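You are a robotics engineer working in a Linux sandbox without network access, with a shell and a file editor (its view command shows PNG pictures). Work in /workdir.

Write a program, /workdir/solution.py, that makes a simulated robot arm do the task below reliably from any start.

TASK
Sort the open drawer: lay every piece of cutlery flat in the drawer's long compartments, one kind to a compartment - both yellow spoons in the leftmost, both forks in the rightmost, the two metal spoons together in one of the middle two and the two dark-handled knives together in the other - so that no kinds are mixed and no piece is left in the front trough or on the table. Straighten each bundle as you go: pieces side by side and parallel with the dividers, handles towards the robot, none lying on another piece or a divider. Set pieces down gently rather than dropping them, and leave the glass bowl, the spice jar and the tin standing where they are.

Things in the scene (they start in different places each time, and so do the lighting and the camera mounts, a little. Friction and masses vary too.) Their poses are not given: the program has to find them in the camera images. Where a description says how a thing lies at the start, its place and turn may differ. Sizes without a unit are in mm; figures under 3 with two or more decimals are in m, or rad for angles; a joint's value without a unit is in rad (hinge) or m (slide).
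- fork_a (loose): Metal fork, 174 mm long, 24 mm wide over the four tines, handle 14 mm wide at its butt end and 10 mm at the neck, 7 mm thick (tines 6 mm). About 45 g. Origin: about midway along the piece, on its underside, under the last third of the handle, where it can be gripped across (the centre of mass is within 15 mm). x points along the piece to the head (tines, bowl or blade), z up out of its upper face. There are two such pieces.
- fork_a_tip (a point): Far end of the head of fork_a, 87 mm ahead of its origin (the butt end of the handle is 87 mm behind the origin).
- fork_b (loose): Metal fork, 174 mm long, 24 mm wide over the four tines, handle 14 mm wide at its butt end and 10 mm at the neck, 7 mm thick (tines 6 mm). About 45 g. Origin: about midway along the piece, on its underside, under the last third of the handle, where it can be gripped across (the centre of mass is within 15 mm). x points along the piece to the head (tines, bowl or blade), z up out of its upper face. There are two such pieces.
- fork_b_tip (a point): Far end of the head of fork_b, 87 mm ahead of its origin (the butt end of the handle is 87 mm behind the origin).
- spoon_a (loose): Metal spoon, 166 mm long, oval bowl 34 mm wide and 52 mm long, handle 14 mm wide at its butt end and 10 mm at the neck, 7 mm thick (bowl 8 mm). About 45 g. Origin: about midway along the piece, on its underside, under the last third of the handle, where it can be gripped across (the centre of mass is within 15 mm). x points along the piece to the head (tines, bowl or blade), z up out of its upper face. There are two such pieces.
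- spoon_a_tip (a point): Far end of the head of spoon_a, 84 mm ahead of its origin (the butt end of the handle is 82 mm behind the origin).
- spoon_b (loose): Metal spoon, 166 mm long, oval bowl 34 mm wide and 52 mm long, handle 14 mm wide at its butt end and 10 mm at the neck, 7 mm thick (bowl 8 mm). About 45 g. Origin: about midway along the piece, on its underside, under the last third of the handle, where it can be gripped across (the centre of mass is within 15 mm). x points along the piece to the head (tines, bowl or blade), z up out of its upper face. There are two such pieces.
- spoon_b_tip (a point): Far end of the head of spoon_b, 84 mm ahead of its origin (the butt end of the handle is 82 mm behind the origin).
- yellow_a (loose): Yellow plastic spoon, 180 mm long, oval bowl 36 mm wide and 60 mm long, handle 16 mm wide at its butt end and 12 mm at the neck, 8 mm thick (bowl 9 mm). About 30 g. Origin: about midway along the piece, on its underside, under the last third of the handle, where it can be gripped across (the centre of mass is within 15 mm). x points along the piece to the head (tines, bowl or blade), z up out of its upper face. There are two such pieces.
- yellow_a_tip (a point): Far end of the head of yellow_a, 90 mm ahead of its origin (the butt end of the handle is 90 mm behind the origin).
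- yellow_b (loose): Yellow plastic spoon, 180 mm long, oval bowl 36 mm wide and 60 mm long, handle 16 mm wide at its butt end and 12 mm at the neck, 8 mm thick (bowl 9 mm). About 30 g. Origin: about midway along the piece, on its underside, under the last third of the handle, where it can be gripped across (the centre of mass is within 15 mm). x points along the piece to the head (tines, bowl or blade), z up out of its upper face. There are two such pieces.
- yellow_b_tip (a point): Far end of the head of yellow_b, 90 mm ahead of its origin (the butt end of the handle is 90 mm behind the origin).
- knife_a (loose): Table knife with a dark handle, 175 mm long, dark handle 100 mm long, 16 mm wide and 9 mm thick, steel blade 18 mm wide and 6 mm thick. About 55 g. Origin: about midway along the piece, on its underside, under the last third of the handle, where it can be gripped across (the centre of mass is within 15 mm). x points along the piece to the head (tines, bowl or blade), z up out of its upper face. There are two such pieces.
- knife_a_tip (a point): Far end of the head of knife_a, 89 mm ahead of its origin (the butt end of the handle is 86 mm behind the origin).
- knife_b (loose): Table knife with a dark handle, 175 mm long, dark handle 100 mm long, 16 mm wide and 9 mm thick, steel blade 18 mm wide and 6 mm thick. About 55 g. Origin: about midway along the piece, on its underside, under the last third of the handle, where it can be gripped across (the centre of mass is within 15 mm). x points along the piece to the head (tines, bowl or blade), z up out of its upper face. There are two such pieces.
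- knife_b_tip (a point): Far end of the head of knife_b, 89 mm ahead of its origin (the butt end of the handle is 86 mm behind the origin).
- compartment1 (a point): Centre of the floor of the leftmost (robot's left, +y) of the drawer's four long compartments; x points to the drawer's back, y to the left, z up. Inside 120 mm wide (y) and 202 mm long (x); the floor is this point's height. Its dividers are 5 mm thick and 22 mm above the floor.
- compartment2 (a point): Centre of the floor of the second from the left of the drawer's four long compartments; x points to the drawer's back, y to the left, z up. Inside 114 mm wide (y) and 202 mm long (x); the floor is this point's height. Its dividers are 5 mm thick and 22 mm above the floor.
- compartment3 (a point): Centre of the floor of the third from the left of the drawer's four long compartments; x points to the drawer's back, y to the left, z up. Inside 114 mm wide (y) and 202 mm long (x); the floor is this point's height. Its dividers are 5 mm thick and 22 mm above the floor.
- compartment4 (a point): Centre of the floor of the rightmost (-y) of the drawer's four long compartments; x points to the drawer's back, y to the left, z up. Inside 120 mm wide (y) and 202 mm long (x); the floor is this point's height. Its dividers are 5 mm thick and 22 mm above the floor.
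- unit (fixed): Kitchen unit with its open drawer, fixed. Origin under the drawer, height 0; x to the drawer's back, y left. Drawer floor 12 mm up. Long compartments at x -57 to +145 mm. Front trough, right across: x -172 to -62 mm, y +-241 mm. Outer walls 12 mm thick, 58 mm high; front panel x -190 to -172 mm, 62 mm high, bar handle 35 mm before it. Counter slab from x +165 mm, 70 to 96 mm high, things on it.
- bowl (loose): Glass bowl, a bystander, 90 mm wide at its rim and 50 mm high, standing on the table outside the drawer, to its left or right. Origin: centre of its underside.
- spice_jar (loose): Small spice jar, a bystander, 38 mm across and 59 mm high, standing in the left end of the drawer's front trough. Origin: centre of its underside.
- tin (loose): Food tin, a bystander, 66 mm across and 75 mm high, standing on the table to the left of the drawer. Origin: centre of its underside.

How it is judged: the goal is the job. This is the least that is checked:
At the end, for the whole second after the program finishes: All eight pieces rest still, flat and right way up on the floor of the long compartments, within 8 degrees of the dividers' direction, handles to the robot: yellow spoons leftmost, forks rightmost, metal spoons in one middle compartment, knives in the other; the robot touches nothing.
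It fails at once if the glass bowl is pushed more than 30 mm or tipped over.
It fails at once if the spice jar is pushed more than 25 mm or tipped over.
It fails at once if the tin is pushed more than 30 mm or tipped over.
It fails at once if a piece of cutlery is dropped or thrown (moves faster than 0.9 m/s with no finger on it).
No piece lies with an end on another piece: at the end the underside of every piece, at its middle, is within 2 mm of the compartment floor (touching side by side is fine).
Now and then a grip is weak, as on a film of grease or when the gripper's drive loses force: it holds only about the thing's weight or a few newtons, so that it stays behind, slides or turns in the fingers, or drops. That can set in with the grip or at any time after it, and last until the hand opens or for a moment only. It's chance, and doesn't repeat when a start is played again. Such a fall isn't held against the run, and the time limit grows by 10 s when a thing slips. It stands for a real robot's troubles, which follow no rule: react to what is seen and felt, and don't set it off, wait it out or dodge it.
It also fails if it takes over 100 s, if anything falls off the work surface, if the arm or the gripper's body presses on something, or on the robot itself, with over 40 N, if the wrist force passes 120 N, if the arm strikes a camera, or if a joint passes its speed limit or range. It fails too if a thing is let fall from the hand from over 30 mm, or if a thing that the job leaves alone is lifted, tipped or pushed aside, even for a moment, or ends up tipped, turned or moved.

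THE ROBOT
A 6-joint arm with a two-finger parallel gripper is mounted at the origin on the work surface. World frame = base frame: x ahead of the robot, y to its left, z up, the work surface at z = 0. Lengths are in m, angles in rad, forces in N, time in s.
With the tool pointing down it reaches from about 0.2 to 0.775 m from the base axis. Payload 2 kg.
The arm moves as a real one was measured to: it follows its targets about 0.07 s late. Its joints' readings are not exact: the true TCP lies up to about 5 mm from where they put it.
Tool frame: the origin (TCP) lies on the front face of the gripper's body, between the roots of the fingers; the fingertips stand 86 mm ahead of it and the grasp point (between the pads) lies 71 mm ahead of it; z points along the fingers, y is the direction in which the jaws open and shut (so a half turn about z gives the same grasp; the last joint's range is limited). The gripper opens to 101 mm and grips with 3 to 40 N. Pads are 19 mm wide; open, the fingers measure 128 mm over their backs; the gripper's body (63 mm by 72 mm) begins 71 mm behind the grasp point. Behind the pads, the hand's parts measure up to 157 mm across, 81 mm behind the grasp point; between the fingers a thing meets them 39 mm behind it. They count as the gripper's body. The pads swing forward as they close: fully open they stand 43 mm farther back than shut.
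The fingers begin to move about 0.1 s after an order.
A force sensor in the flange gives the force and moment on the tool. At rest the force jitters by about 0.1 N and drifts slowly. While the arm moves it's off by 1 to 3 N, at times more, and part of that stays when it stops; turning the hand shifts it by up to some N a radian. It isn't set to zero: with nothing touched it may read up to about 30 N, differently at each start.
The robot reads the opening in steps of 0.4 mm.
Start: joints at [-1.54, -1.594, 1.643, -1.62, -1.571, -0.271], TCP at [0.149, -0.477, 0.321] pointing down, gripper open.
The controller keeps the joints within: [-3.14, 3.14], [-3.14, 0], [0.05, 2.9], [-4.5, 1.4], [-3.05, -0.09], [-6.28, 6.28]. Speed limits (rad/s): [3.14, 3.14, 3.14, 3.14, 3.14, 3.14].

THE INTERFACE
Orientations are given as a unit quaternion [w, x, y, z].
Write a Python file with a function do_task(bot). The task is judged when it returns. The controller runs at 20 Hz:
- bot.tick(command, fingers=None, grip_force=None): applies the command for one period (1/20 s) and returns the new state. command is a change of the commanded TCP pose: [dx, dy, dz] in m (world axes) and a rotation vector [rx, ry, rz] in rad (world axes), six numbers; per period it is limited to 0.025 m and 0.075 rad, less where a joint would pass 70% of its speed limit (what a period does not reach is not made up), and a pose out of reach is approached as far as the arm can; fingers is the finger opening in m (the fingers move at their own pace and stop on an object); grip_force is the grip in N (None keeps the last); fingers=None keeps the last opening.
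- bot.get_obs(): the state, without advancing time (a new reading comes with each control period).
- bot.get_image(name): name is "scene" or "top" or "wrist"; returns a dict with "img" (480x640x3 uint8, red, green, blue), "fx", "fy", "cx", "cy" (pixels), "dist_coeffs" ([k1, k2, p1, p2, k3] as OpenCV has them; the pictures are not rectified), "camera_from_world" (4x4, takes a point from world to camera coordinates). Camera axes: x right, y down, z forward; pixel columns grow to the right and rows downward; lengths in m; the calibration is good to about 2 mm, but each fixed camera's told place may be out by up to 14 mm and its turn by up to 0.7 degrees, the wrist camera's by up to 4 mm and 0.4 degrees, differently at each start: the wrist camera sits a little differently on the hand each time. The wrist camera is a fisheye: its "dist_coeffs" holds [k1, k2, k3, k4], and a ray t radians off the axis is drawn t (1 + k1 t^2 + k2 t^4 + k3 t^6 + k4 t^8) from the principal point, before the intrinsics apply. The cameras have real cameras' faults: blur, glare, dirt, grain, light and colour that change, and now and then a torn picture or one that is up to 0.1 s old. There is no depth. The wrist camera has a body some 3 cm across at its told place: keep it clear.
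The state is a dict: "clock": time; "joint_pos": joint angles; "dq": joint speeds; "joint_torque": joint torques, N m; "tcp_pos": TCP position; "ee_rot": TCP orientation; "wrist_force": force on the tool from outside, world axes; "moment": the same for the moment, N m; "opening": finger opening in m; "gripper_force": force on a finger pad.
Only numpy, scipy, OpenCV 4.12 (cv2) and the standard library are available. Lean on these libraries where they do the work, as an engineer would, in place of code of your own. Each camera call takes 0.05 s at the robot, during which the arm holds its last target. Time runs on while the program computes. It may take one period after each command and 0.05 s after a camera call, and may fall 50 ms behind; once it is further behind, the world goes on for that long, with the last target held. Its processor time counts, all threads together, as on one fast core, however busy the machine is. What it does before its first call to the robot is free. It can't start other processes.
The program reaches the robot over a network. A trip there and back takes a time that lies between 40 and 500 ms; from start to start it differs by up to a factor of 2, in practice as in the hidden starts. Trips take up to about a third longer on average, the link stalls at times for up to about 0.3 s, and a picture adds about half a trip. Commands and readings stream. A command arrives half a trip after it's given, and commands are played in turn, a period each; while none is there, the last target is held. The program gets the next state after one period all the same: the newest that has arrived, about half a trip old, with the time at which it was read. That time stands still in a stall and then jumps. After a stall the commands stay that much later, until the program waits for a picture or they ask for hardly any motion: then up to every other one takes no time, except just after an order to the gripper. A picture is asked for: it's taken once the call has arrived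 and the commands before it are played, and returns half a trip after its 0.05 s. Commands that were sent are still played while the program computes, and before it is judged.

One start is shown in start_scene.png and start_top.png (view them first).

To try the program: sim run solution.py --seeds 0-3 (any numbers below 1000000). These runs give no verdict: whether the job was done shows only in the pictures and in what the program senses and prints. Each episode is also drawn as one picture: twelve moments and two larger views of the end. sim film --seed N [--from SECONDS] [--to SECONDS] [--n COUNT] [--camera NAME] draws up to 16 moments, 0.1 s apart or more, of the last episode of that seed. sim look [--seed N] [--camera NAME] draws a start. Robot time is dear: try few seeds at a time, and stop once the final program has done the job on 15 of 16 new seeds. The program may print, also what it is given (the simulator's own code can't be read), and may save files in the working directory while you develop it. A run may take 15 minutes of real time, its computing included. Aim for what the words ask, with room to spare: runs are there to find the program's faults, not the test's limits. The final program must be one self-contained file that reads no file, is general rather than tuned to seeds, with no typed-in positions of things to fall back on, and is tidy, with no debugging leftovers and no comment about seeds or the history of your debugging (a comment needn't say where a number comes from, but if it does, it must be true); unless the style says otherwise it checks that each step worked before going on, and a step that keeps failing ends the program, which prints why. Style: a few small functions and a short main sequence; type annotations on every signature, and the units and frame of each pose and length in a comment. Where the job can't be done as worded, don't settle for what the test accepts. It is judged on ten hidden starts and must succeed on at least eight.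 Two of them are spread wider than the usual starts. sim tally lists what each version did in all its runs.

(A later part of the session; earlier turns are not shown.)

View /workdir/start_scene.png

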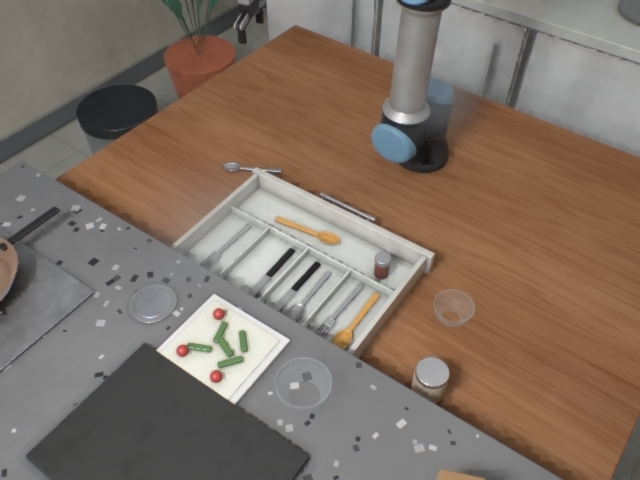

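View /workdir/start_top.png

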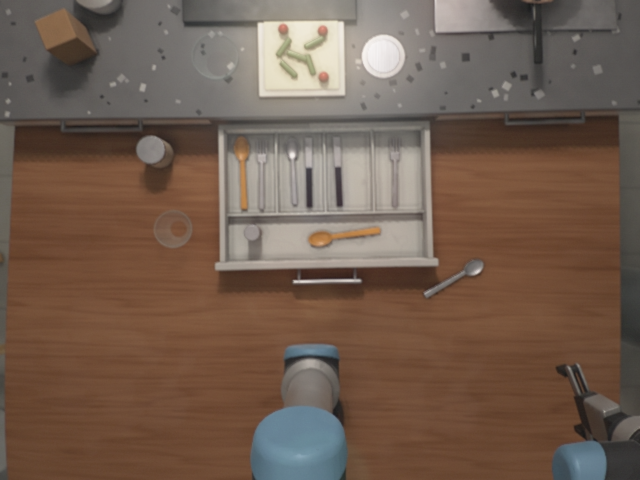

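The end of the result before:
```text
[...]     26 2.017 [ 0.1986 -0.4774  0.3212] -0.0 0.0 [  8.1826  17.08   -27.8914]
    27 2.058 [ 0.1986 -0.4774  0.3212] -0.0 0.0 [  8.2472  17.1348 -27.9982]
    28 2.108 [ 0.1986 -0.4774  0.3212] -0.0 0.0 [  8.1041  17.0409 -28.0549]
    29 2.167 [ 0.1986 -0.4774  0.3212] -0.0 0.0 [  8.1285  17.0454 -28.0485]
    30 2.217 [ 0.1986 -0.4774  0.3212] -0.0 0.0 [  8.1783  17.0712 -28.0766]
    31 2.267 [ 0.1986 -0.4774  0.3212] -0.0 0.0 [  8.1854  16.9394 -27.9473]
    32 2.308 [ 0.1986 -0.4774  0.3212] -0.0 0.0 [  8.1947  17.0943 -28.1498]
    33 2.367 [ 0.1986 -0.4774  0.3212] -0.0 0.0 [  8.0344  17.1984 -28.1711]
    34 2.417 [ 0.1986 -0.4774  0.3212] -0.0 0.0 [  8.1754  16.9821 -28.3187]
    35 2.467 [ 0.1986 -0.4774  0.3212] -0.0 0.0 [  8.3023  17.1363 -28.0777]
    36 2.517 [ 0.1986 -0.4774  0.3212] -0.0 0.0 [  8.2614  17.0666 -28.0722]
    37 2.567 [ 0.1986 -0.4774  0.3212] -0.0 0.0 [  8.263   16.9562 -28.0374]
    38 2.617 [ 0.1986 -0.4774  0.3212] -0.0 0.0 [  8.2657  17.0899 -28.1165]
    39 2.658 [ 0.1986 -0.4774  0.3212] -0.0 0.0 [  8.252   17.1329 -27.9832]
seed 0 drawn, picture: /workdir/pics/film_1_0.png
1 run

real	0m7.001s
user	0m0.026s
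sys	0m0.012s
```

```bash
cd /workdir; cat > probe1.py <<'E'
import numpy as np, cv2, time, os, pickle
from scipy.spatial.transform import Rotation as R
def do_task(bot):
    np.set_printoptions(precision=4,suppress=True)
    o=bot.get_obs(); M=R.from_quat(o['ee_rot'],scalar_first=True).as_matrix()
    cur=np.r_[o['tcp_pos'],np.arctan2(M[1,0],M[0,0])]
    D=[]
    def snap(n):
        t=bot.get_obs()['clock'];im=bot.get_image(n); im['name']=n; im['obs']=bot.get_obs(); im['cmd']=cur.copy(); D.append(im); print(n,round(im['obs']['clock']-t,2),end='; ')
    def move(p,f=None):
        nonlocal cur
        d=np.array(p)-cur; n=int(max(np.linalg.norm(d[:3])/.022,abs(d[3])/.06)*1.5)+6
        s=np.linspace(0,1,n+1); s=3*s**2-2*s**3
        for ds in np.diff(s): bot.tick([*(d[:3]*ds),0,0,d[3]*ds],fingers=f)
        for i in range(5): bot.tick([0]*6)
        cur=np.array(p,float)
    snap('top');snap('scene');snap('wrist')
    move([.45,-.38,.3,0]);snap('wrist')
    move([.58,0,.36,0]);snap('wrist')
    move([.6,-.12,.2,0],.03);snap('wrist')
    move([.6,.12,.2,0]);snap('wrist')
    move([.45,.38,.3,0],0);snap('wrist');snap('top');snap('scene')
    pickle.dump(D,open(f'data/p_{abs(o["wrist_force"][0]):.3f}.pkl','wb')); print(f'{abs(o["wrist_force"][0]):.3f}')
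E
time sim run probe1.py --seeds 6-11; ls data
```

```text
seed 6: ran (11.71 s)
  peaks (forces smoothed over 0.04 s; joint_speed as a share of its limit): {'wrist_N': 2.03, 'joint_speed': 0.21}
  printed:
    top 0.15; scene 0.21; wrist 0.21; wrist 0.33; wrist 0.23; wrist 0.21; wrist 0.22; wrist 0.22; top 0.21; scene 0.21; 8.390
seed 7: ran (11.24 s)
  peaks (forces smoothed over 0.04 s; joint_speed as a share of its limit): {'wrist_N': 1.27, 'joint_speed': 0.21}
  printed:
    top 0.13; scene 0.18; wrist 0.17; wrist 0.18; wrist 0.18; wrist 0.17; wrist 0.18; wrist 0.18; top 0.17; scene 0.18; 4.616
seed 8: ran (12.01 s)
  peaks (forces smoothed over 0.04 s; joint_speed as a share of its limit): {'wrist_N': 1.99, 'joint_speed': 0.21}
  printed:
    top 0.18; scene 0.25; wrist 0.22; wrist 0.37; wrist 0.25; wrist 0.23; wrist 0.25; wrist 0.26; top 0.24; scene 0.23; 0.419
seed 9: ran (11.17 s)
  peaks (forces smoothed over 0.04 s; joint_speed as a share of its limit): {'wrist_N': 1.27, 'joint_speed': 0.21}
  printed:
    top 0.12; scene 0.17; wrist 0.17; wrist 0.21; wrist 0.17; wrist 0.17; wrist 0.17; wrist 0.17; top 0.18; scene 0.16; 8.482
seed 10: ran (11.81 s)
  peaks (forces smoothed over 0.04 s; joint_speed as a share of its limit): {'wrist_N': 1.52, 'joint_speed': 0.21}
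  printed:
    top 0.17; scene 0.23; wrist 0.23; wrist 0.24; wrist 0.25; wrist 0.24; wrist 0.23; wrist 0.25; top 0.22; scene 0.23; 5.659
seed 11: ran (11.13 s)
  peaks (forces smoothed over 0.04 s; joint_speed as a share of its limit): {'wrist_N': 1.27, 'joint_speed': 0.21}
  printed:
    top 0.13; scene 0.15; wrist 0.17; wrist 0.18; wrist 0.17; wrist 0.17; wrist 0.17; wrist 0.17; top 0.18; scene 0.15; 12.845
seed 6 drawn, picture: /workdir/pics/film_7_6.png
seed 7 drawn, picture: /workdir/pics/film_7_7.png
seed 8 drawn, picture: /workdir/pics/film_7_8.png
seed 9 drawn, picture: /workdir/pics/film_7_9.png
seed 10 drawn, picture: /workdir/pics/film_7_10.png
seed 11 drawn, picture: /workdir/pics/film_7_11.png
6 run
closed.png
p_0.419.pkl
p_12.845.pkl
p_4.616.pkl
p_5.659.pkl
p_8.390.pkl
p_8.482.pkl

real	0m27.067s
user	0m0.027s
sys	0m0.005s
```

```bash
cd /workdir/data; mv p_8.390.pkl s6.pkl; mv p_4.616.pkl s7.pkl; mv p_0.419.pkl s8.pkl; mv p_8.482.pkl s9.pkl; mv p_5.659.pkl s10.pkl; mv p_12.845.pkl s11.pkl; cd ..; python3 -c "
import cv2,numpy as np,pickle
D=[pickle.load(open(f'data/s{i}.pkl','rb')) for i in range(6,12)]
for k,ds in enumerate([D[:3],D[3:]]):
  cv2.imwrite(f'm{k}.png',np.vstack([np.hstack([d[j]['img'] for d in ds]) for j in (3,4,6,7)])[...,::-1])
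for d in D: print(np.linalg.inv(d[4]['camera_from_world'])[:3,3]-d[4]['obs']['tcp_pos'],d[4]['obs']['tcp_pos'])
"
```

View /workdir/m0.png

View /workdir/m1.png

```text
[0.08826007 0.01355028 0.08753752] [5.80004185e-01 2.25950692e-05 3.59981516e-01]
[0.08826544 0.01362673 0.08753741] [5.79993723e-01 1.50686888e-05 3.59983272e-01]
[0.08825489 0.01362264 0.08753425] [5.79992475e-01 1.36455274e-05 3.59970068e-01]
[0.08824212 0.01354152 0.08752327] [ 5.80001831e-01 -5.54610201e-06  3.60015697e-01]
[0.08825408 0.01356765 0.08753021] [ 5.79991169e-01 -3.01411874e-06  3.60014174e-01]
[0.08824569 0.01355731 0.08751667] [5.79986663e-01 1.89353066e-05 3.59996938e-01]
```

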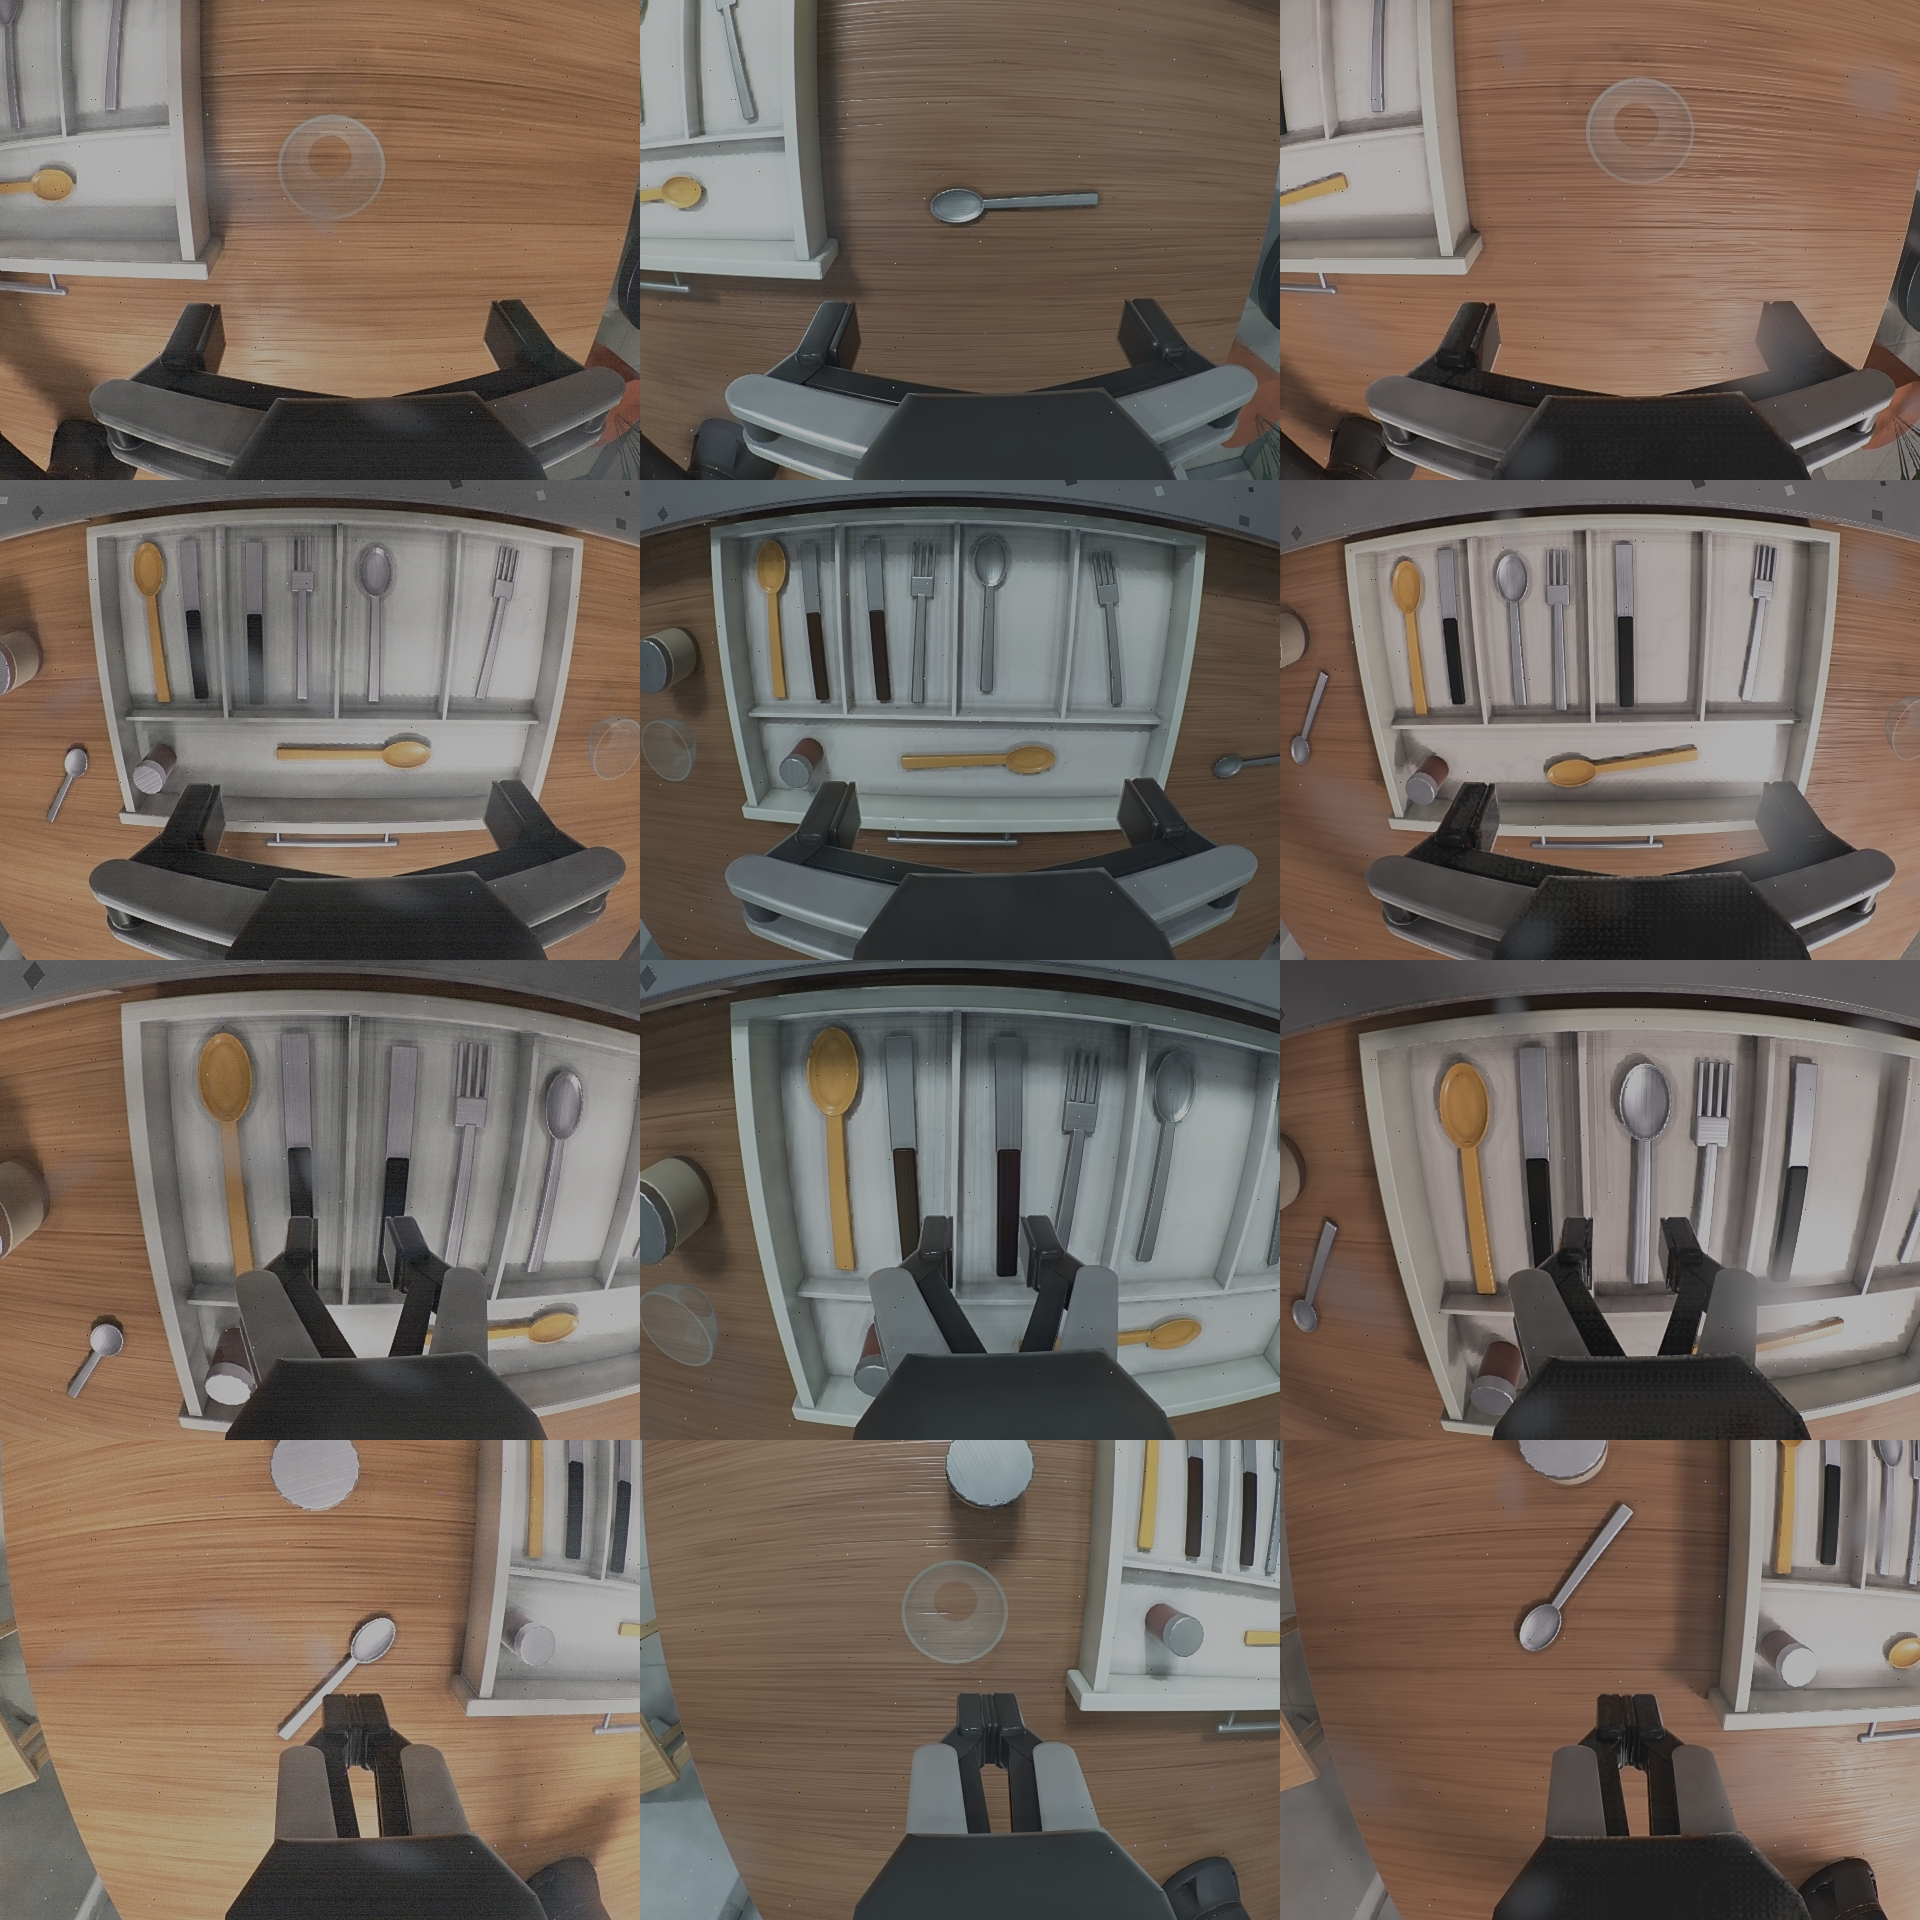

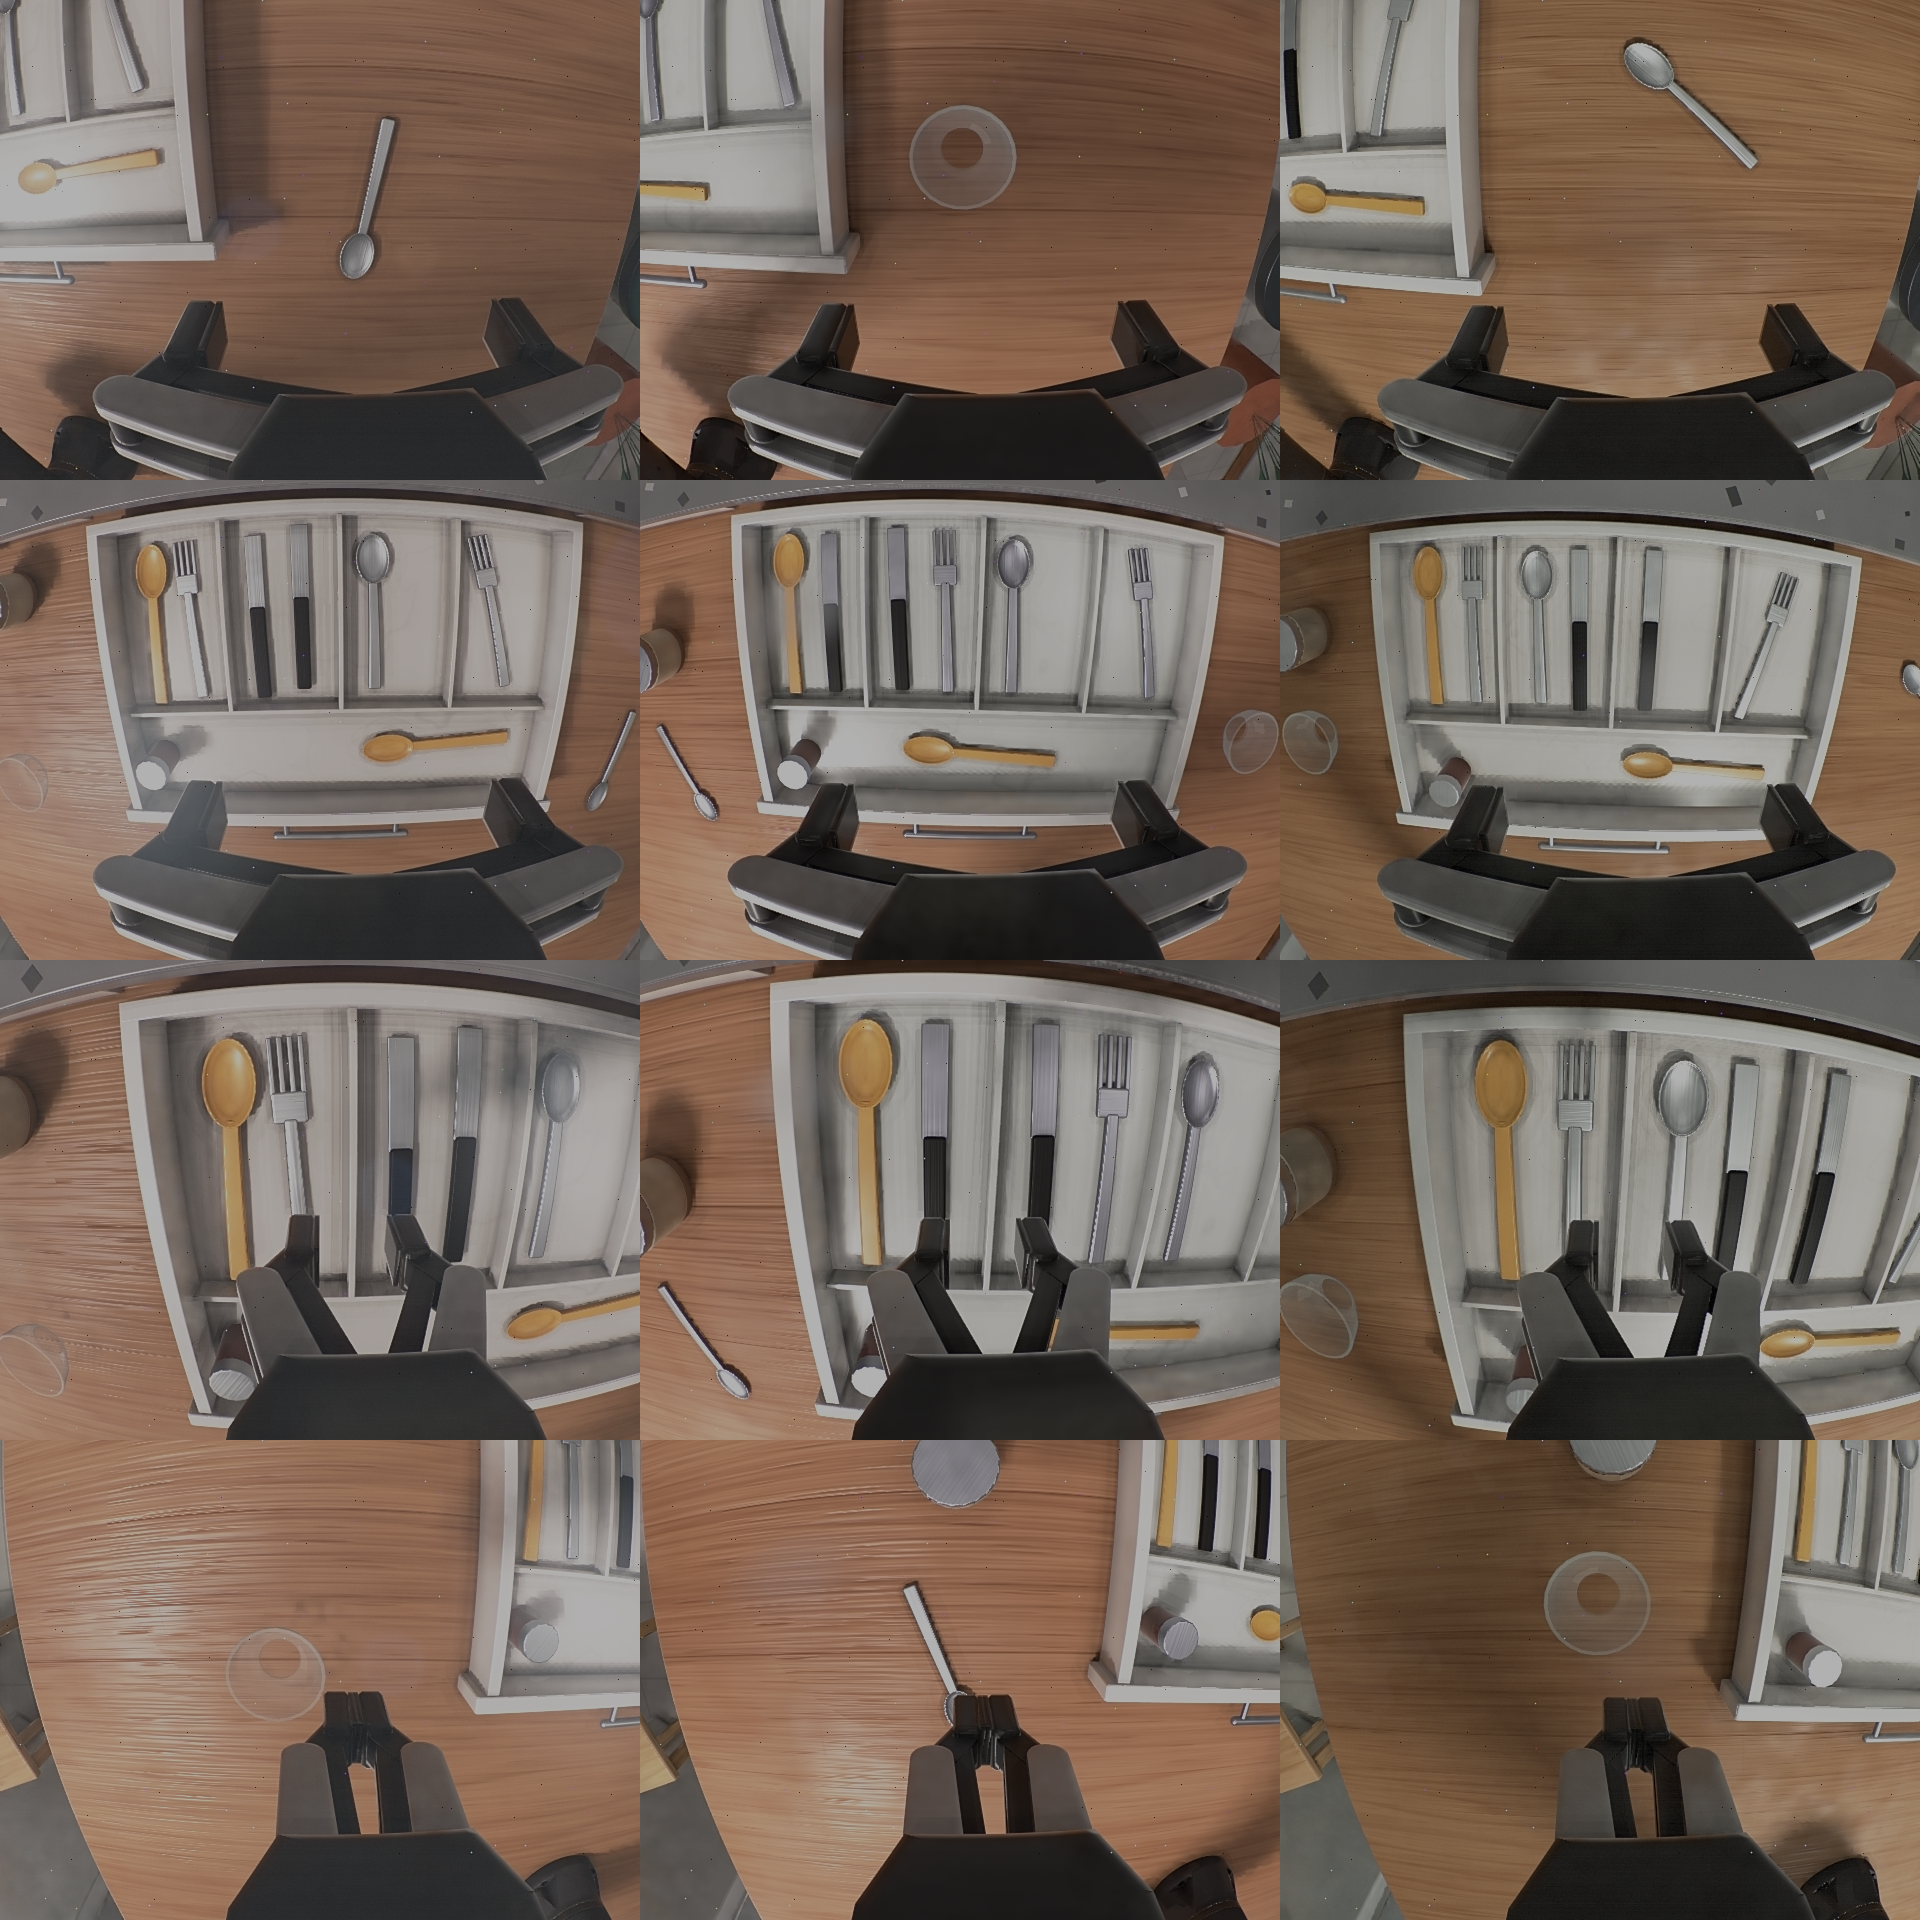

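```bash
cd /workdir; mkdir -p looks; for s in $(seq 0 35); do for c in wrist top; do p=$(sim look --seed $s --camera $c | awk '{print $2}'); mv $p looks/${c}_$s.png; done; done; python3 -c "
import cv2,numpy as np
for c in ['wrist','top']:
  ims=[cv2.imread(f'looks/{c}_{i}.png') for i in range(36)]
  ims=[cv2.resize(i if c=='wrist' else i[60:380,70:570],(320,240 if c=='wrist' else 205),interpolation=cv2.INTER_AREA) for i in ims]
  cv2.imwrite(f'm_{c}.png',np.vstack([np.hstack(ims[i:i+6]) for i in range(0,36,6)]))"
```

View /workdir/m_wrist.png

View /workdir/m_top.png

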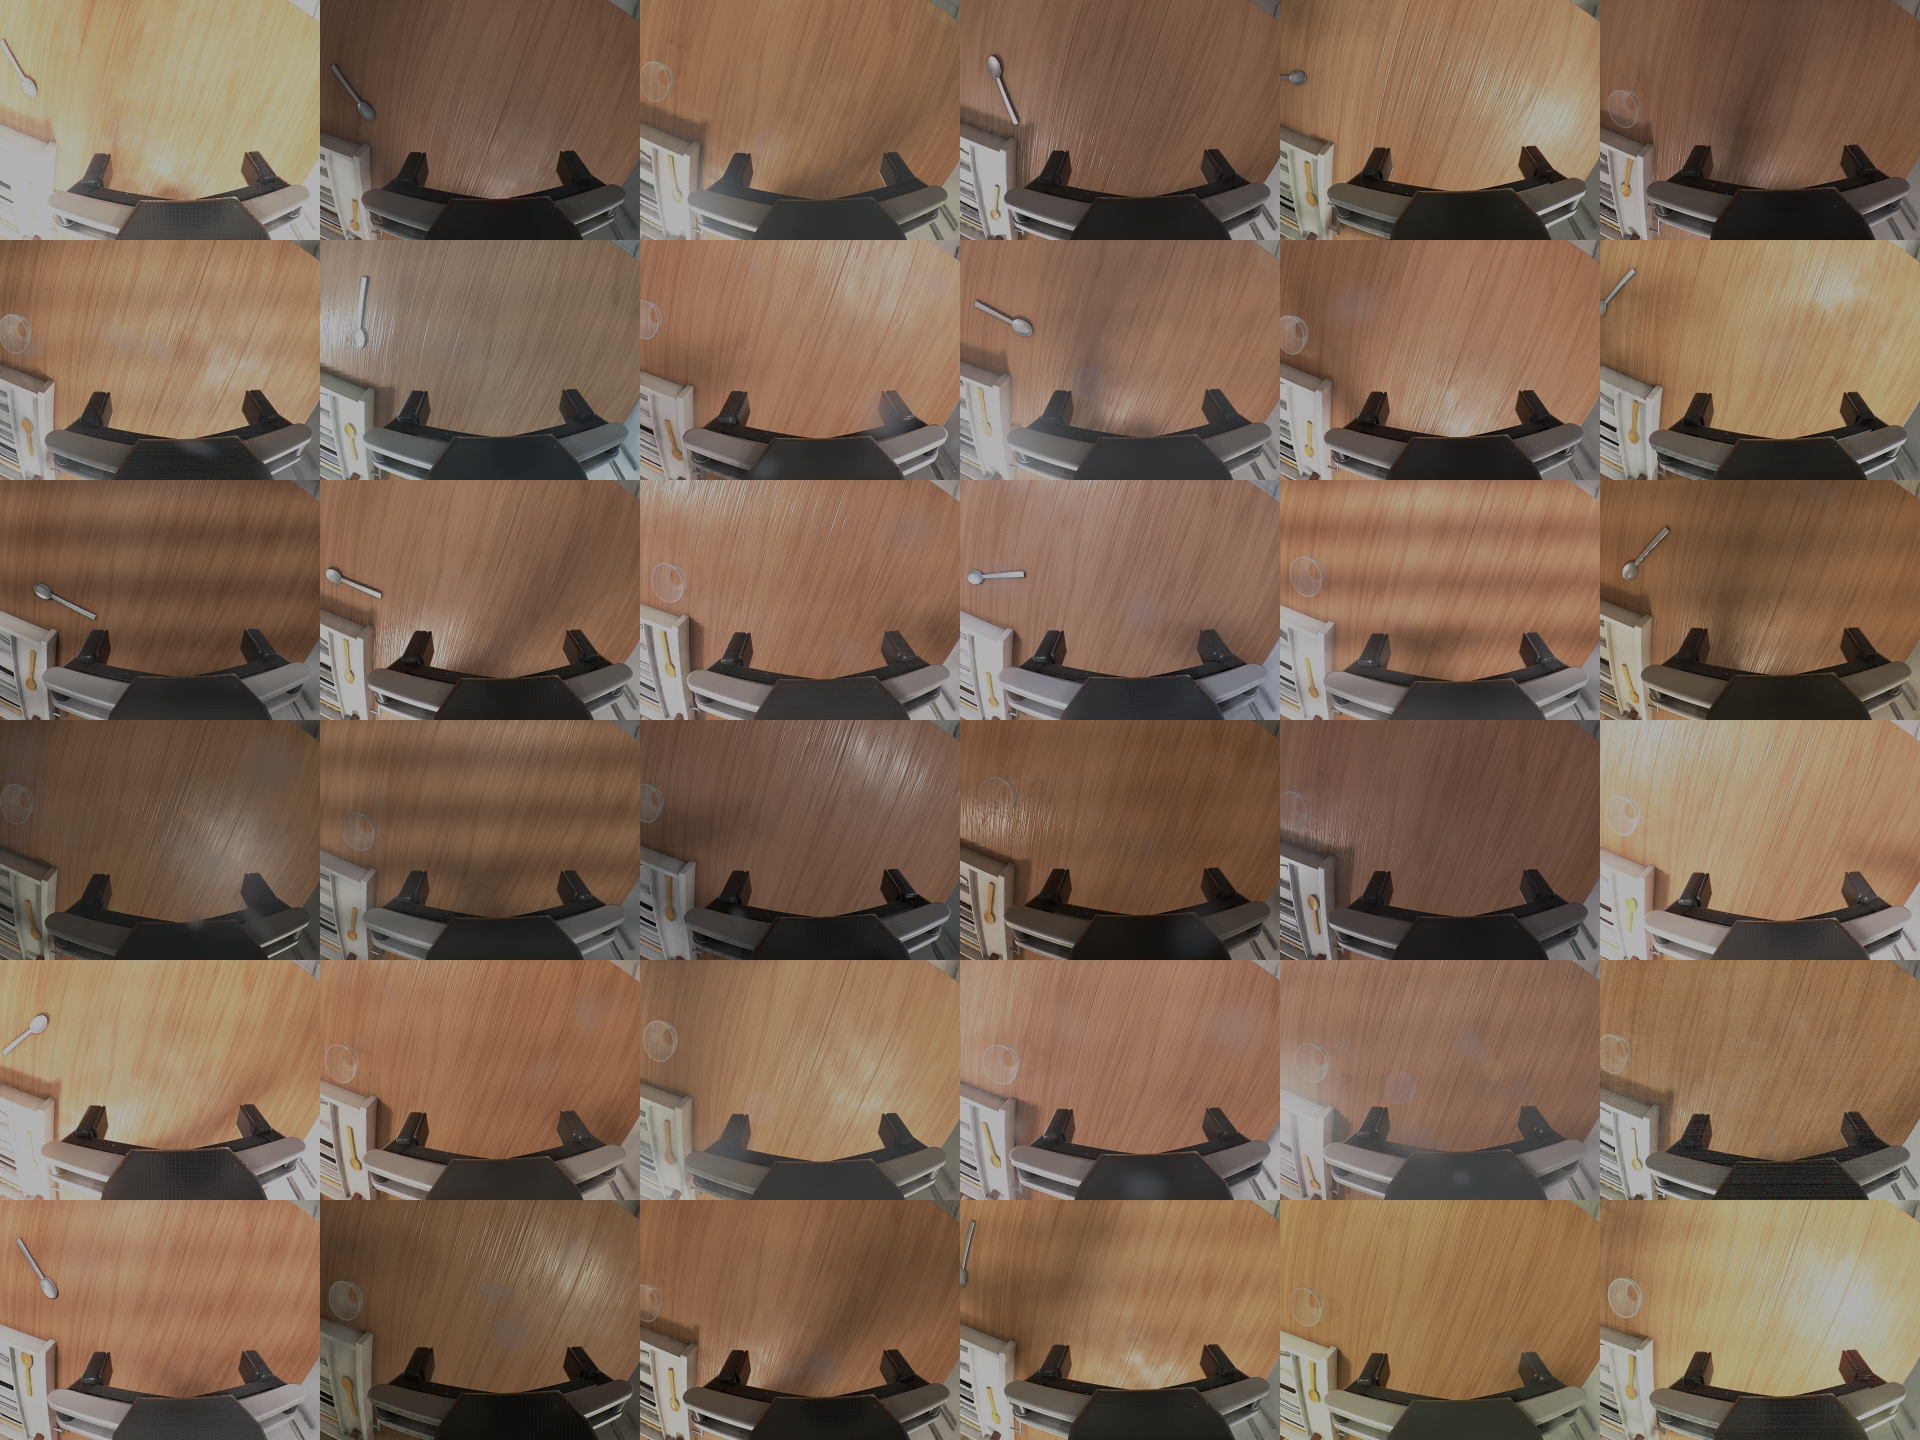

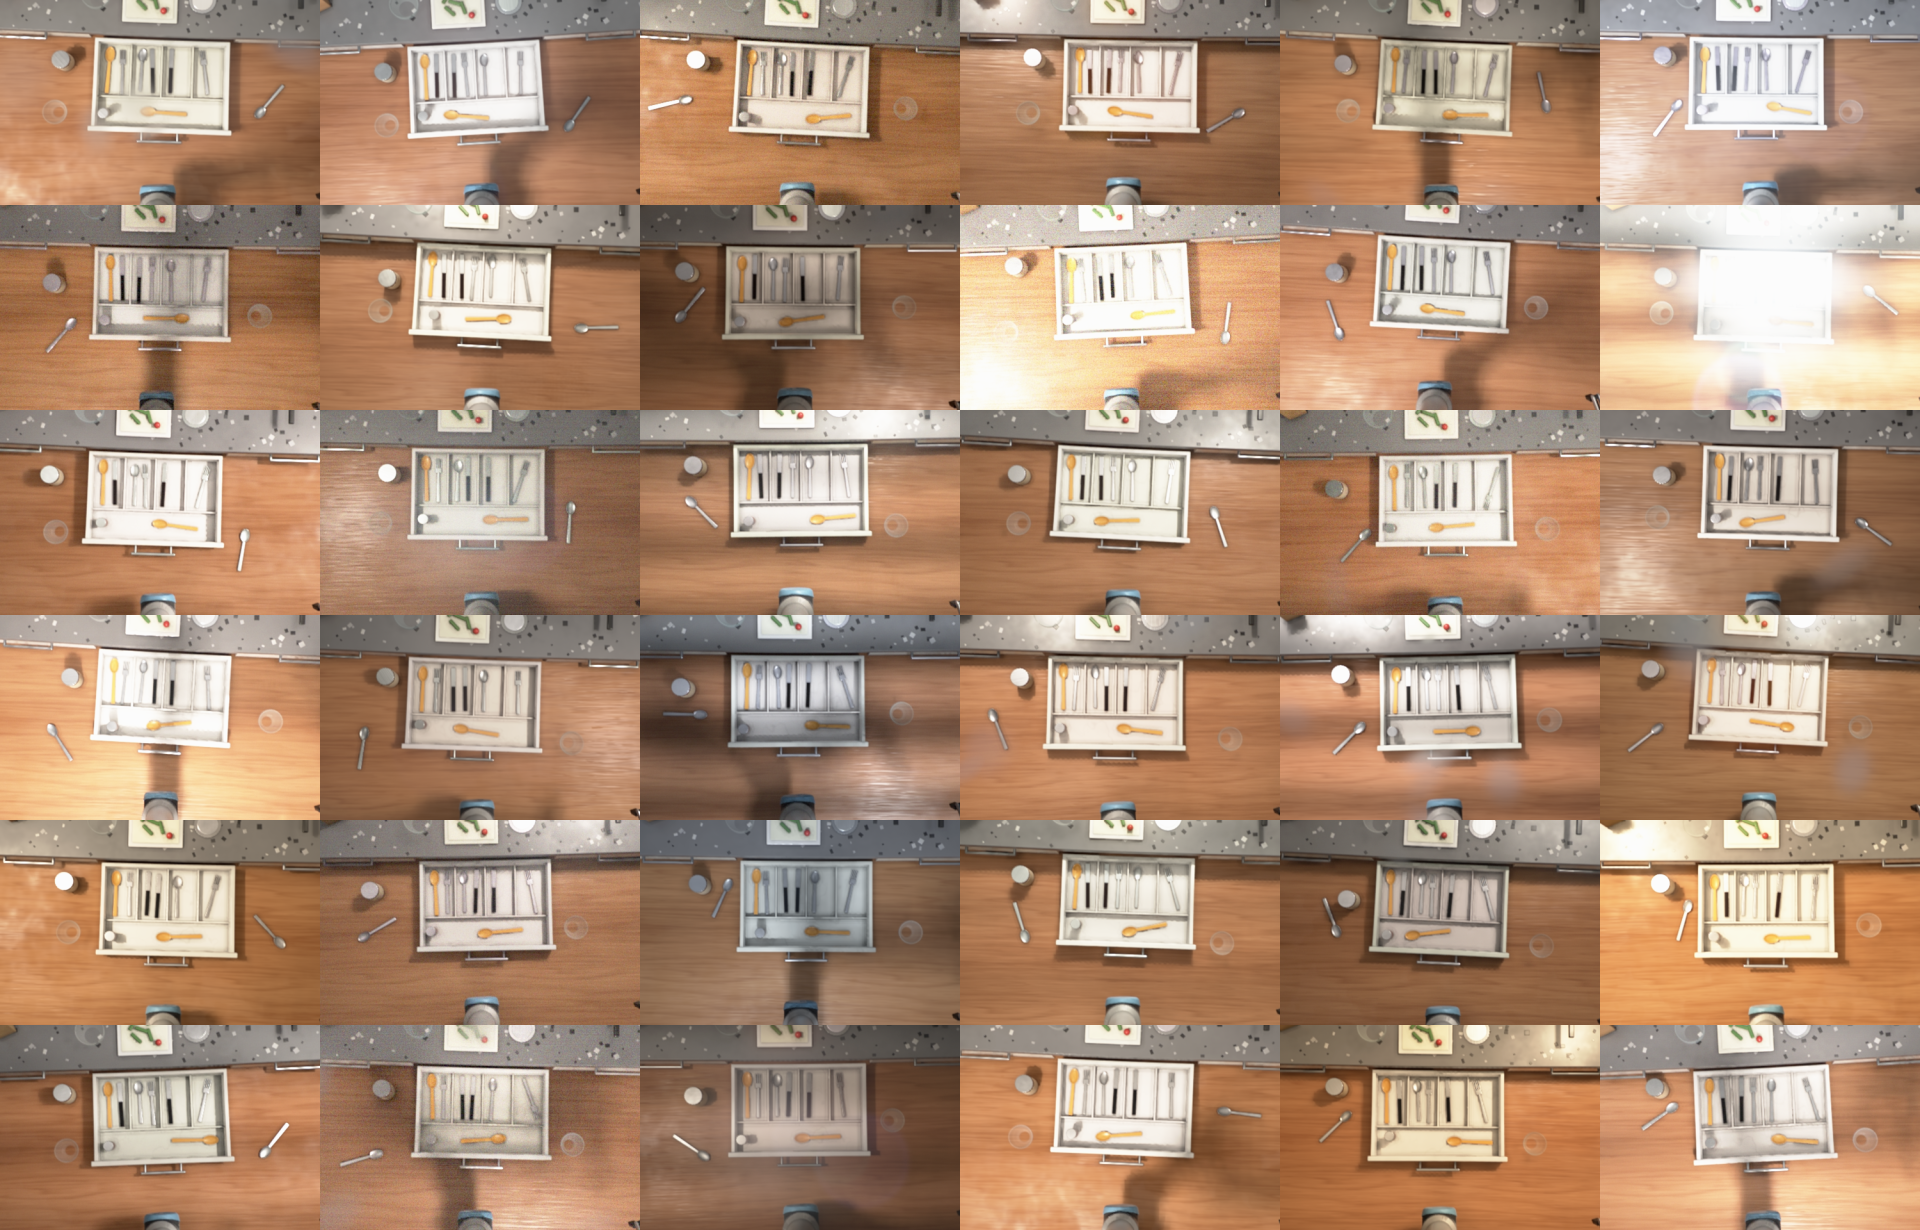

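```bash
cd /workdir; python3 - <<'E'
s=open('probe1.py').read()
s=s.replace("    pickle.dump(","""    def touch(x,y,z,f):
        move([x,y,.2,0],f);move([x,y,z+.094,0]); f0=bot.get_obs()['wrist_force'][2]; L=[]
        for i in range(50):
            q=bot.tick([0,0,-.0005,0,0,0]); cur[2]-=.0005; L.append((round((q['tcp_pos'][2]-z)*1e3,1),round(q['wrist_force'][2]-f0,1)))
            if L[-1][1]>4: break
        for i in range(7):
            q=bot.tick([0]*6);L.append((round((q['tcp_pos'][2]-z)*1e3,1),round(q['wrist_force'][2]-f0,1)))
        print('\\n',x,y,f,q['opening'],round((cur[2]-z)*1e3,1),' '.join(f'{a}:{b}' for a,b in L[-12:])); move([x,y,.2,0])
    touch(.22,.45,0,0.01);touch(.22,.45,0,.035);move([.5,0,.2,0]);touch(.22,-.45,0,0.01)
    pickle.dump(""")
s=s.replace("move([.6,-.12,.2,0],.03);snap('wrist')","move([.6,-.12,.2,0],.03);snap('wrist')")
open('probe2.py','w').write(s)
E
sim run probe2.py --seeds 0,26,35;  sim run probe1.py --seeds 16,31; ls data
```

```text
seed 0: ran (29.3 s)
  peaks (forces smoothed over 0.04 s; joint_speed as a share of its limit): {'wrist_N': 57.93, 'joint_speed': 0.29}
  printed:
    top 0.17; scene 0.24; wrist 0.25; wrist 0.25; wrist 0.26; wrist 0.28; wrist 0.27; wrist 0.26; top 0.24; scene 0.24; 
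     0.22 0.45 0.01 0.010237 82.0 86.1:0.2 85.5:0.0 85.0:0.7 84.6:0.2 84.3:17.0 84.1:29.1 84.0:39.1 83.9:50.5 83.9:54.4 83.9:53.0 83.9:52.6 84.0:52.2
    
     0.22 0.45 0.035 0.035653000000000004 78.5 82.7:0.5 82.2:0.2 81.7:0.5 81.2:0.5 80.9:15.8 80.8:24.7 80.6:35.2 80.5:48.0 80.4:56.3 80.5:55.3 80.5:54.2 80.5:53.8
    
     0.22 -0.45 0.01 0.010237 82.0 85.9:0.0 85.4:0.1 84.9:0.6 84.5:0.4 84.2:19.5 84.1:28.8 84.1:38.0 83.9:50.4 83.9:52.6 83.9:51.0 84.0:50.4 84.0:50.5
    8.683
seed 26: ran (28.48 s)
  peaks (forces smoothed over 0.04 s; joint_speed as a share of its limit): {'wrist_N': 47.45, 'joint_speed': 0.29}
  printed:
    top 0.14; scene 0.19; wrist 0.18; wrist 0.19; wrist 0.2; wrist 0.2; wrist 0.21; wrist 0.2; top 0.18; scene 0.18; 
     0.22 0.45 0.01 0.010237 82.5 86.1:1.0 85.5:0.7 85.0:1.0 84.5:1.3 84.2:18.8 84.1:29.5 84.0:41.2 84.0:45.7 84.0:43.9 84.0:42.8 84.0:42.5 84.0:42.7
    
     0.22 0.45 0.035 0.035653000000000004 79.0 83.0:-0.7 82.4:-0.9 81.9:-0.8 81.4:-0.7 80.9:9.3 80.8:20.6 80.7:31.0 80.6:40.1 80.6:44.4 80.6:43.3 80.6:42.7 80.6:42.5
    
     0.22 -0.45 0.01 0.010237 82.5 86.1:0.2 85.6:0.4 85.1:0.1 84.6:0.4 84.2:15.2 84.2:24.3 84.1:26.2 84.1:26.2 84.1:26.2 84.0:41.1 84.0:40.6 84.0:40.6
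    9.247
seed 35: ran (29.21 s)
  peaks (forces smoothed over 0.04 s; joint_speed as a share of its limit): {'wrist_N': 58.22, 'joint_speed': 0.29}
  printed:
    top 0.19; scene 0.23; wrist 0.23; wrist 0.24; wrist 0.25; wrist 0.25; wrist 0.25; wrist 0.25; top 0.26; scene 0.24; 
     0.22 0.45 0.01 0.010237 82.0 85.9:-0.0 85.4:-0.5 85.0:-0.5 84.4:-0.3 84.2:17.6 84.1:28.7 84.0:38.2 83.9:51.4 83.9:53.8 83.9:52.2 84.0:51.5 83.9:51.6
    
     0.22 0.45 0.035 0.035653000000000004 78.5 82.6:0.8 82.1:0.6 81.6:0.6 81.2:0.4 80.9:15.8 80.7:28.4 80.6:37.1 80.5:47.8 80.4:56.3 80.5:55.5 80.5:54.3 80.5:54.1
    
     0.22 -0.45 0.01 0.010237 82.0 86.1:1.0 85.7:0.8 85.2:0.4 84.7:0.5 84.2:11.6 84.2:23.3 84.1:34.6 84.0:47.3 83.9:53.5 83.9:52.1 84.0:51.1 83.9:50.8
    9.786
seed 0 drawn, picture: /workdir/pics/film_10_0.png
seed 26 drawn, picture: /workdir/pics/film_10_26.png
seed 35 drawn, picture: /workdir/pics/film_10_35.png
3 run
seed 16: ran (11.66 s)
  peaks (forces smoothed over 0.04 s; joint_speed as a share of its limit): {'wrist_N': 1.28, 'joint_speed': 0.21}
  printed:
    top 0.16; scene 0.22; wrist 0.21; wrist 0.22; wrist 0.22; wrist 0.23; wrist 0.22; wrist 0.22; top 0.22; scene 0.22; 9.540
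seed 31: ran (11.37 s)
  peaks (forces smoothed over 0.04 s; joint_speed as a share of its limit): {'wrist_N': 2.82, 'joint_speed': 0.21}
  printed:
    top 0.13; scene 0.18; wrist 0.18; wrist 0.18; wrist 0.18; wrist 0.18; wrist 0.19; wrist 0.29; top 0.17; scene 0.18; 17.672
seed 16 drawn, picture: /workdir/pics/film_12_16.png
seed 31 drawn, picture: /workdir/pics/film_12_31.png
2 run
closed.png
p_17.672.pkl
p_8.683.pkl
p_9.247.pkl
p_9.540.pkl
p_9.786.pkl
s10.pkl
s11.pkl
s6.pkl
s7.pkl
s8.pkl
s9.pkl
```

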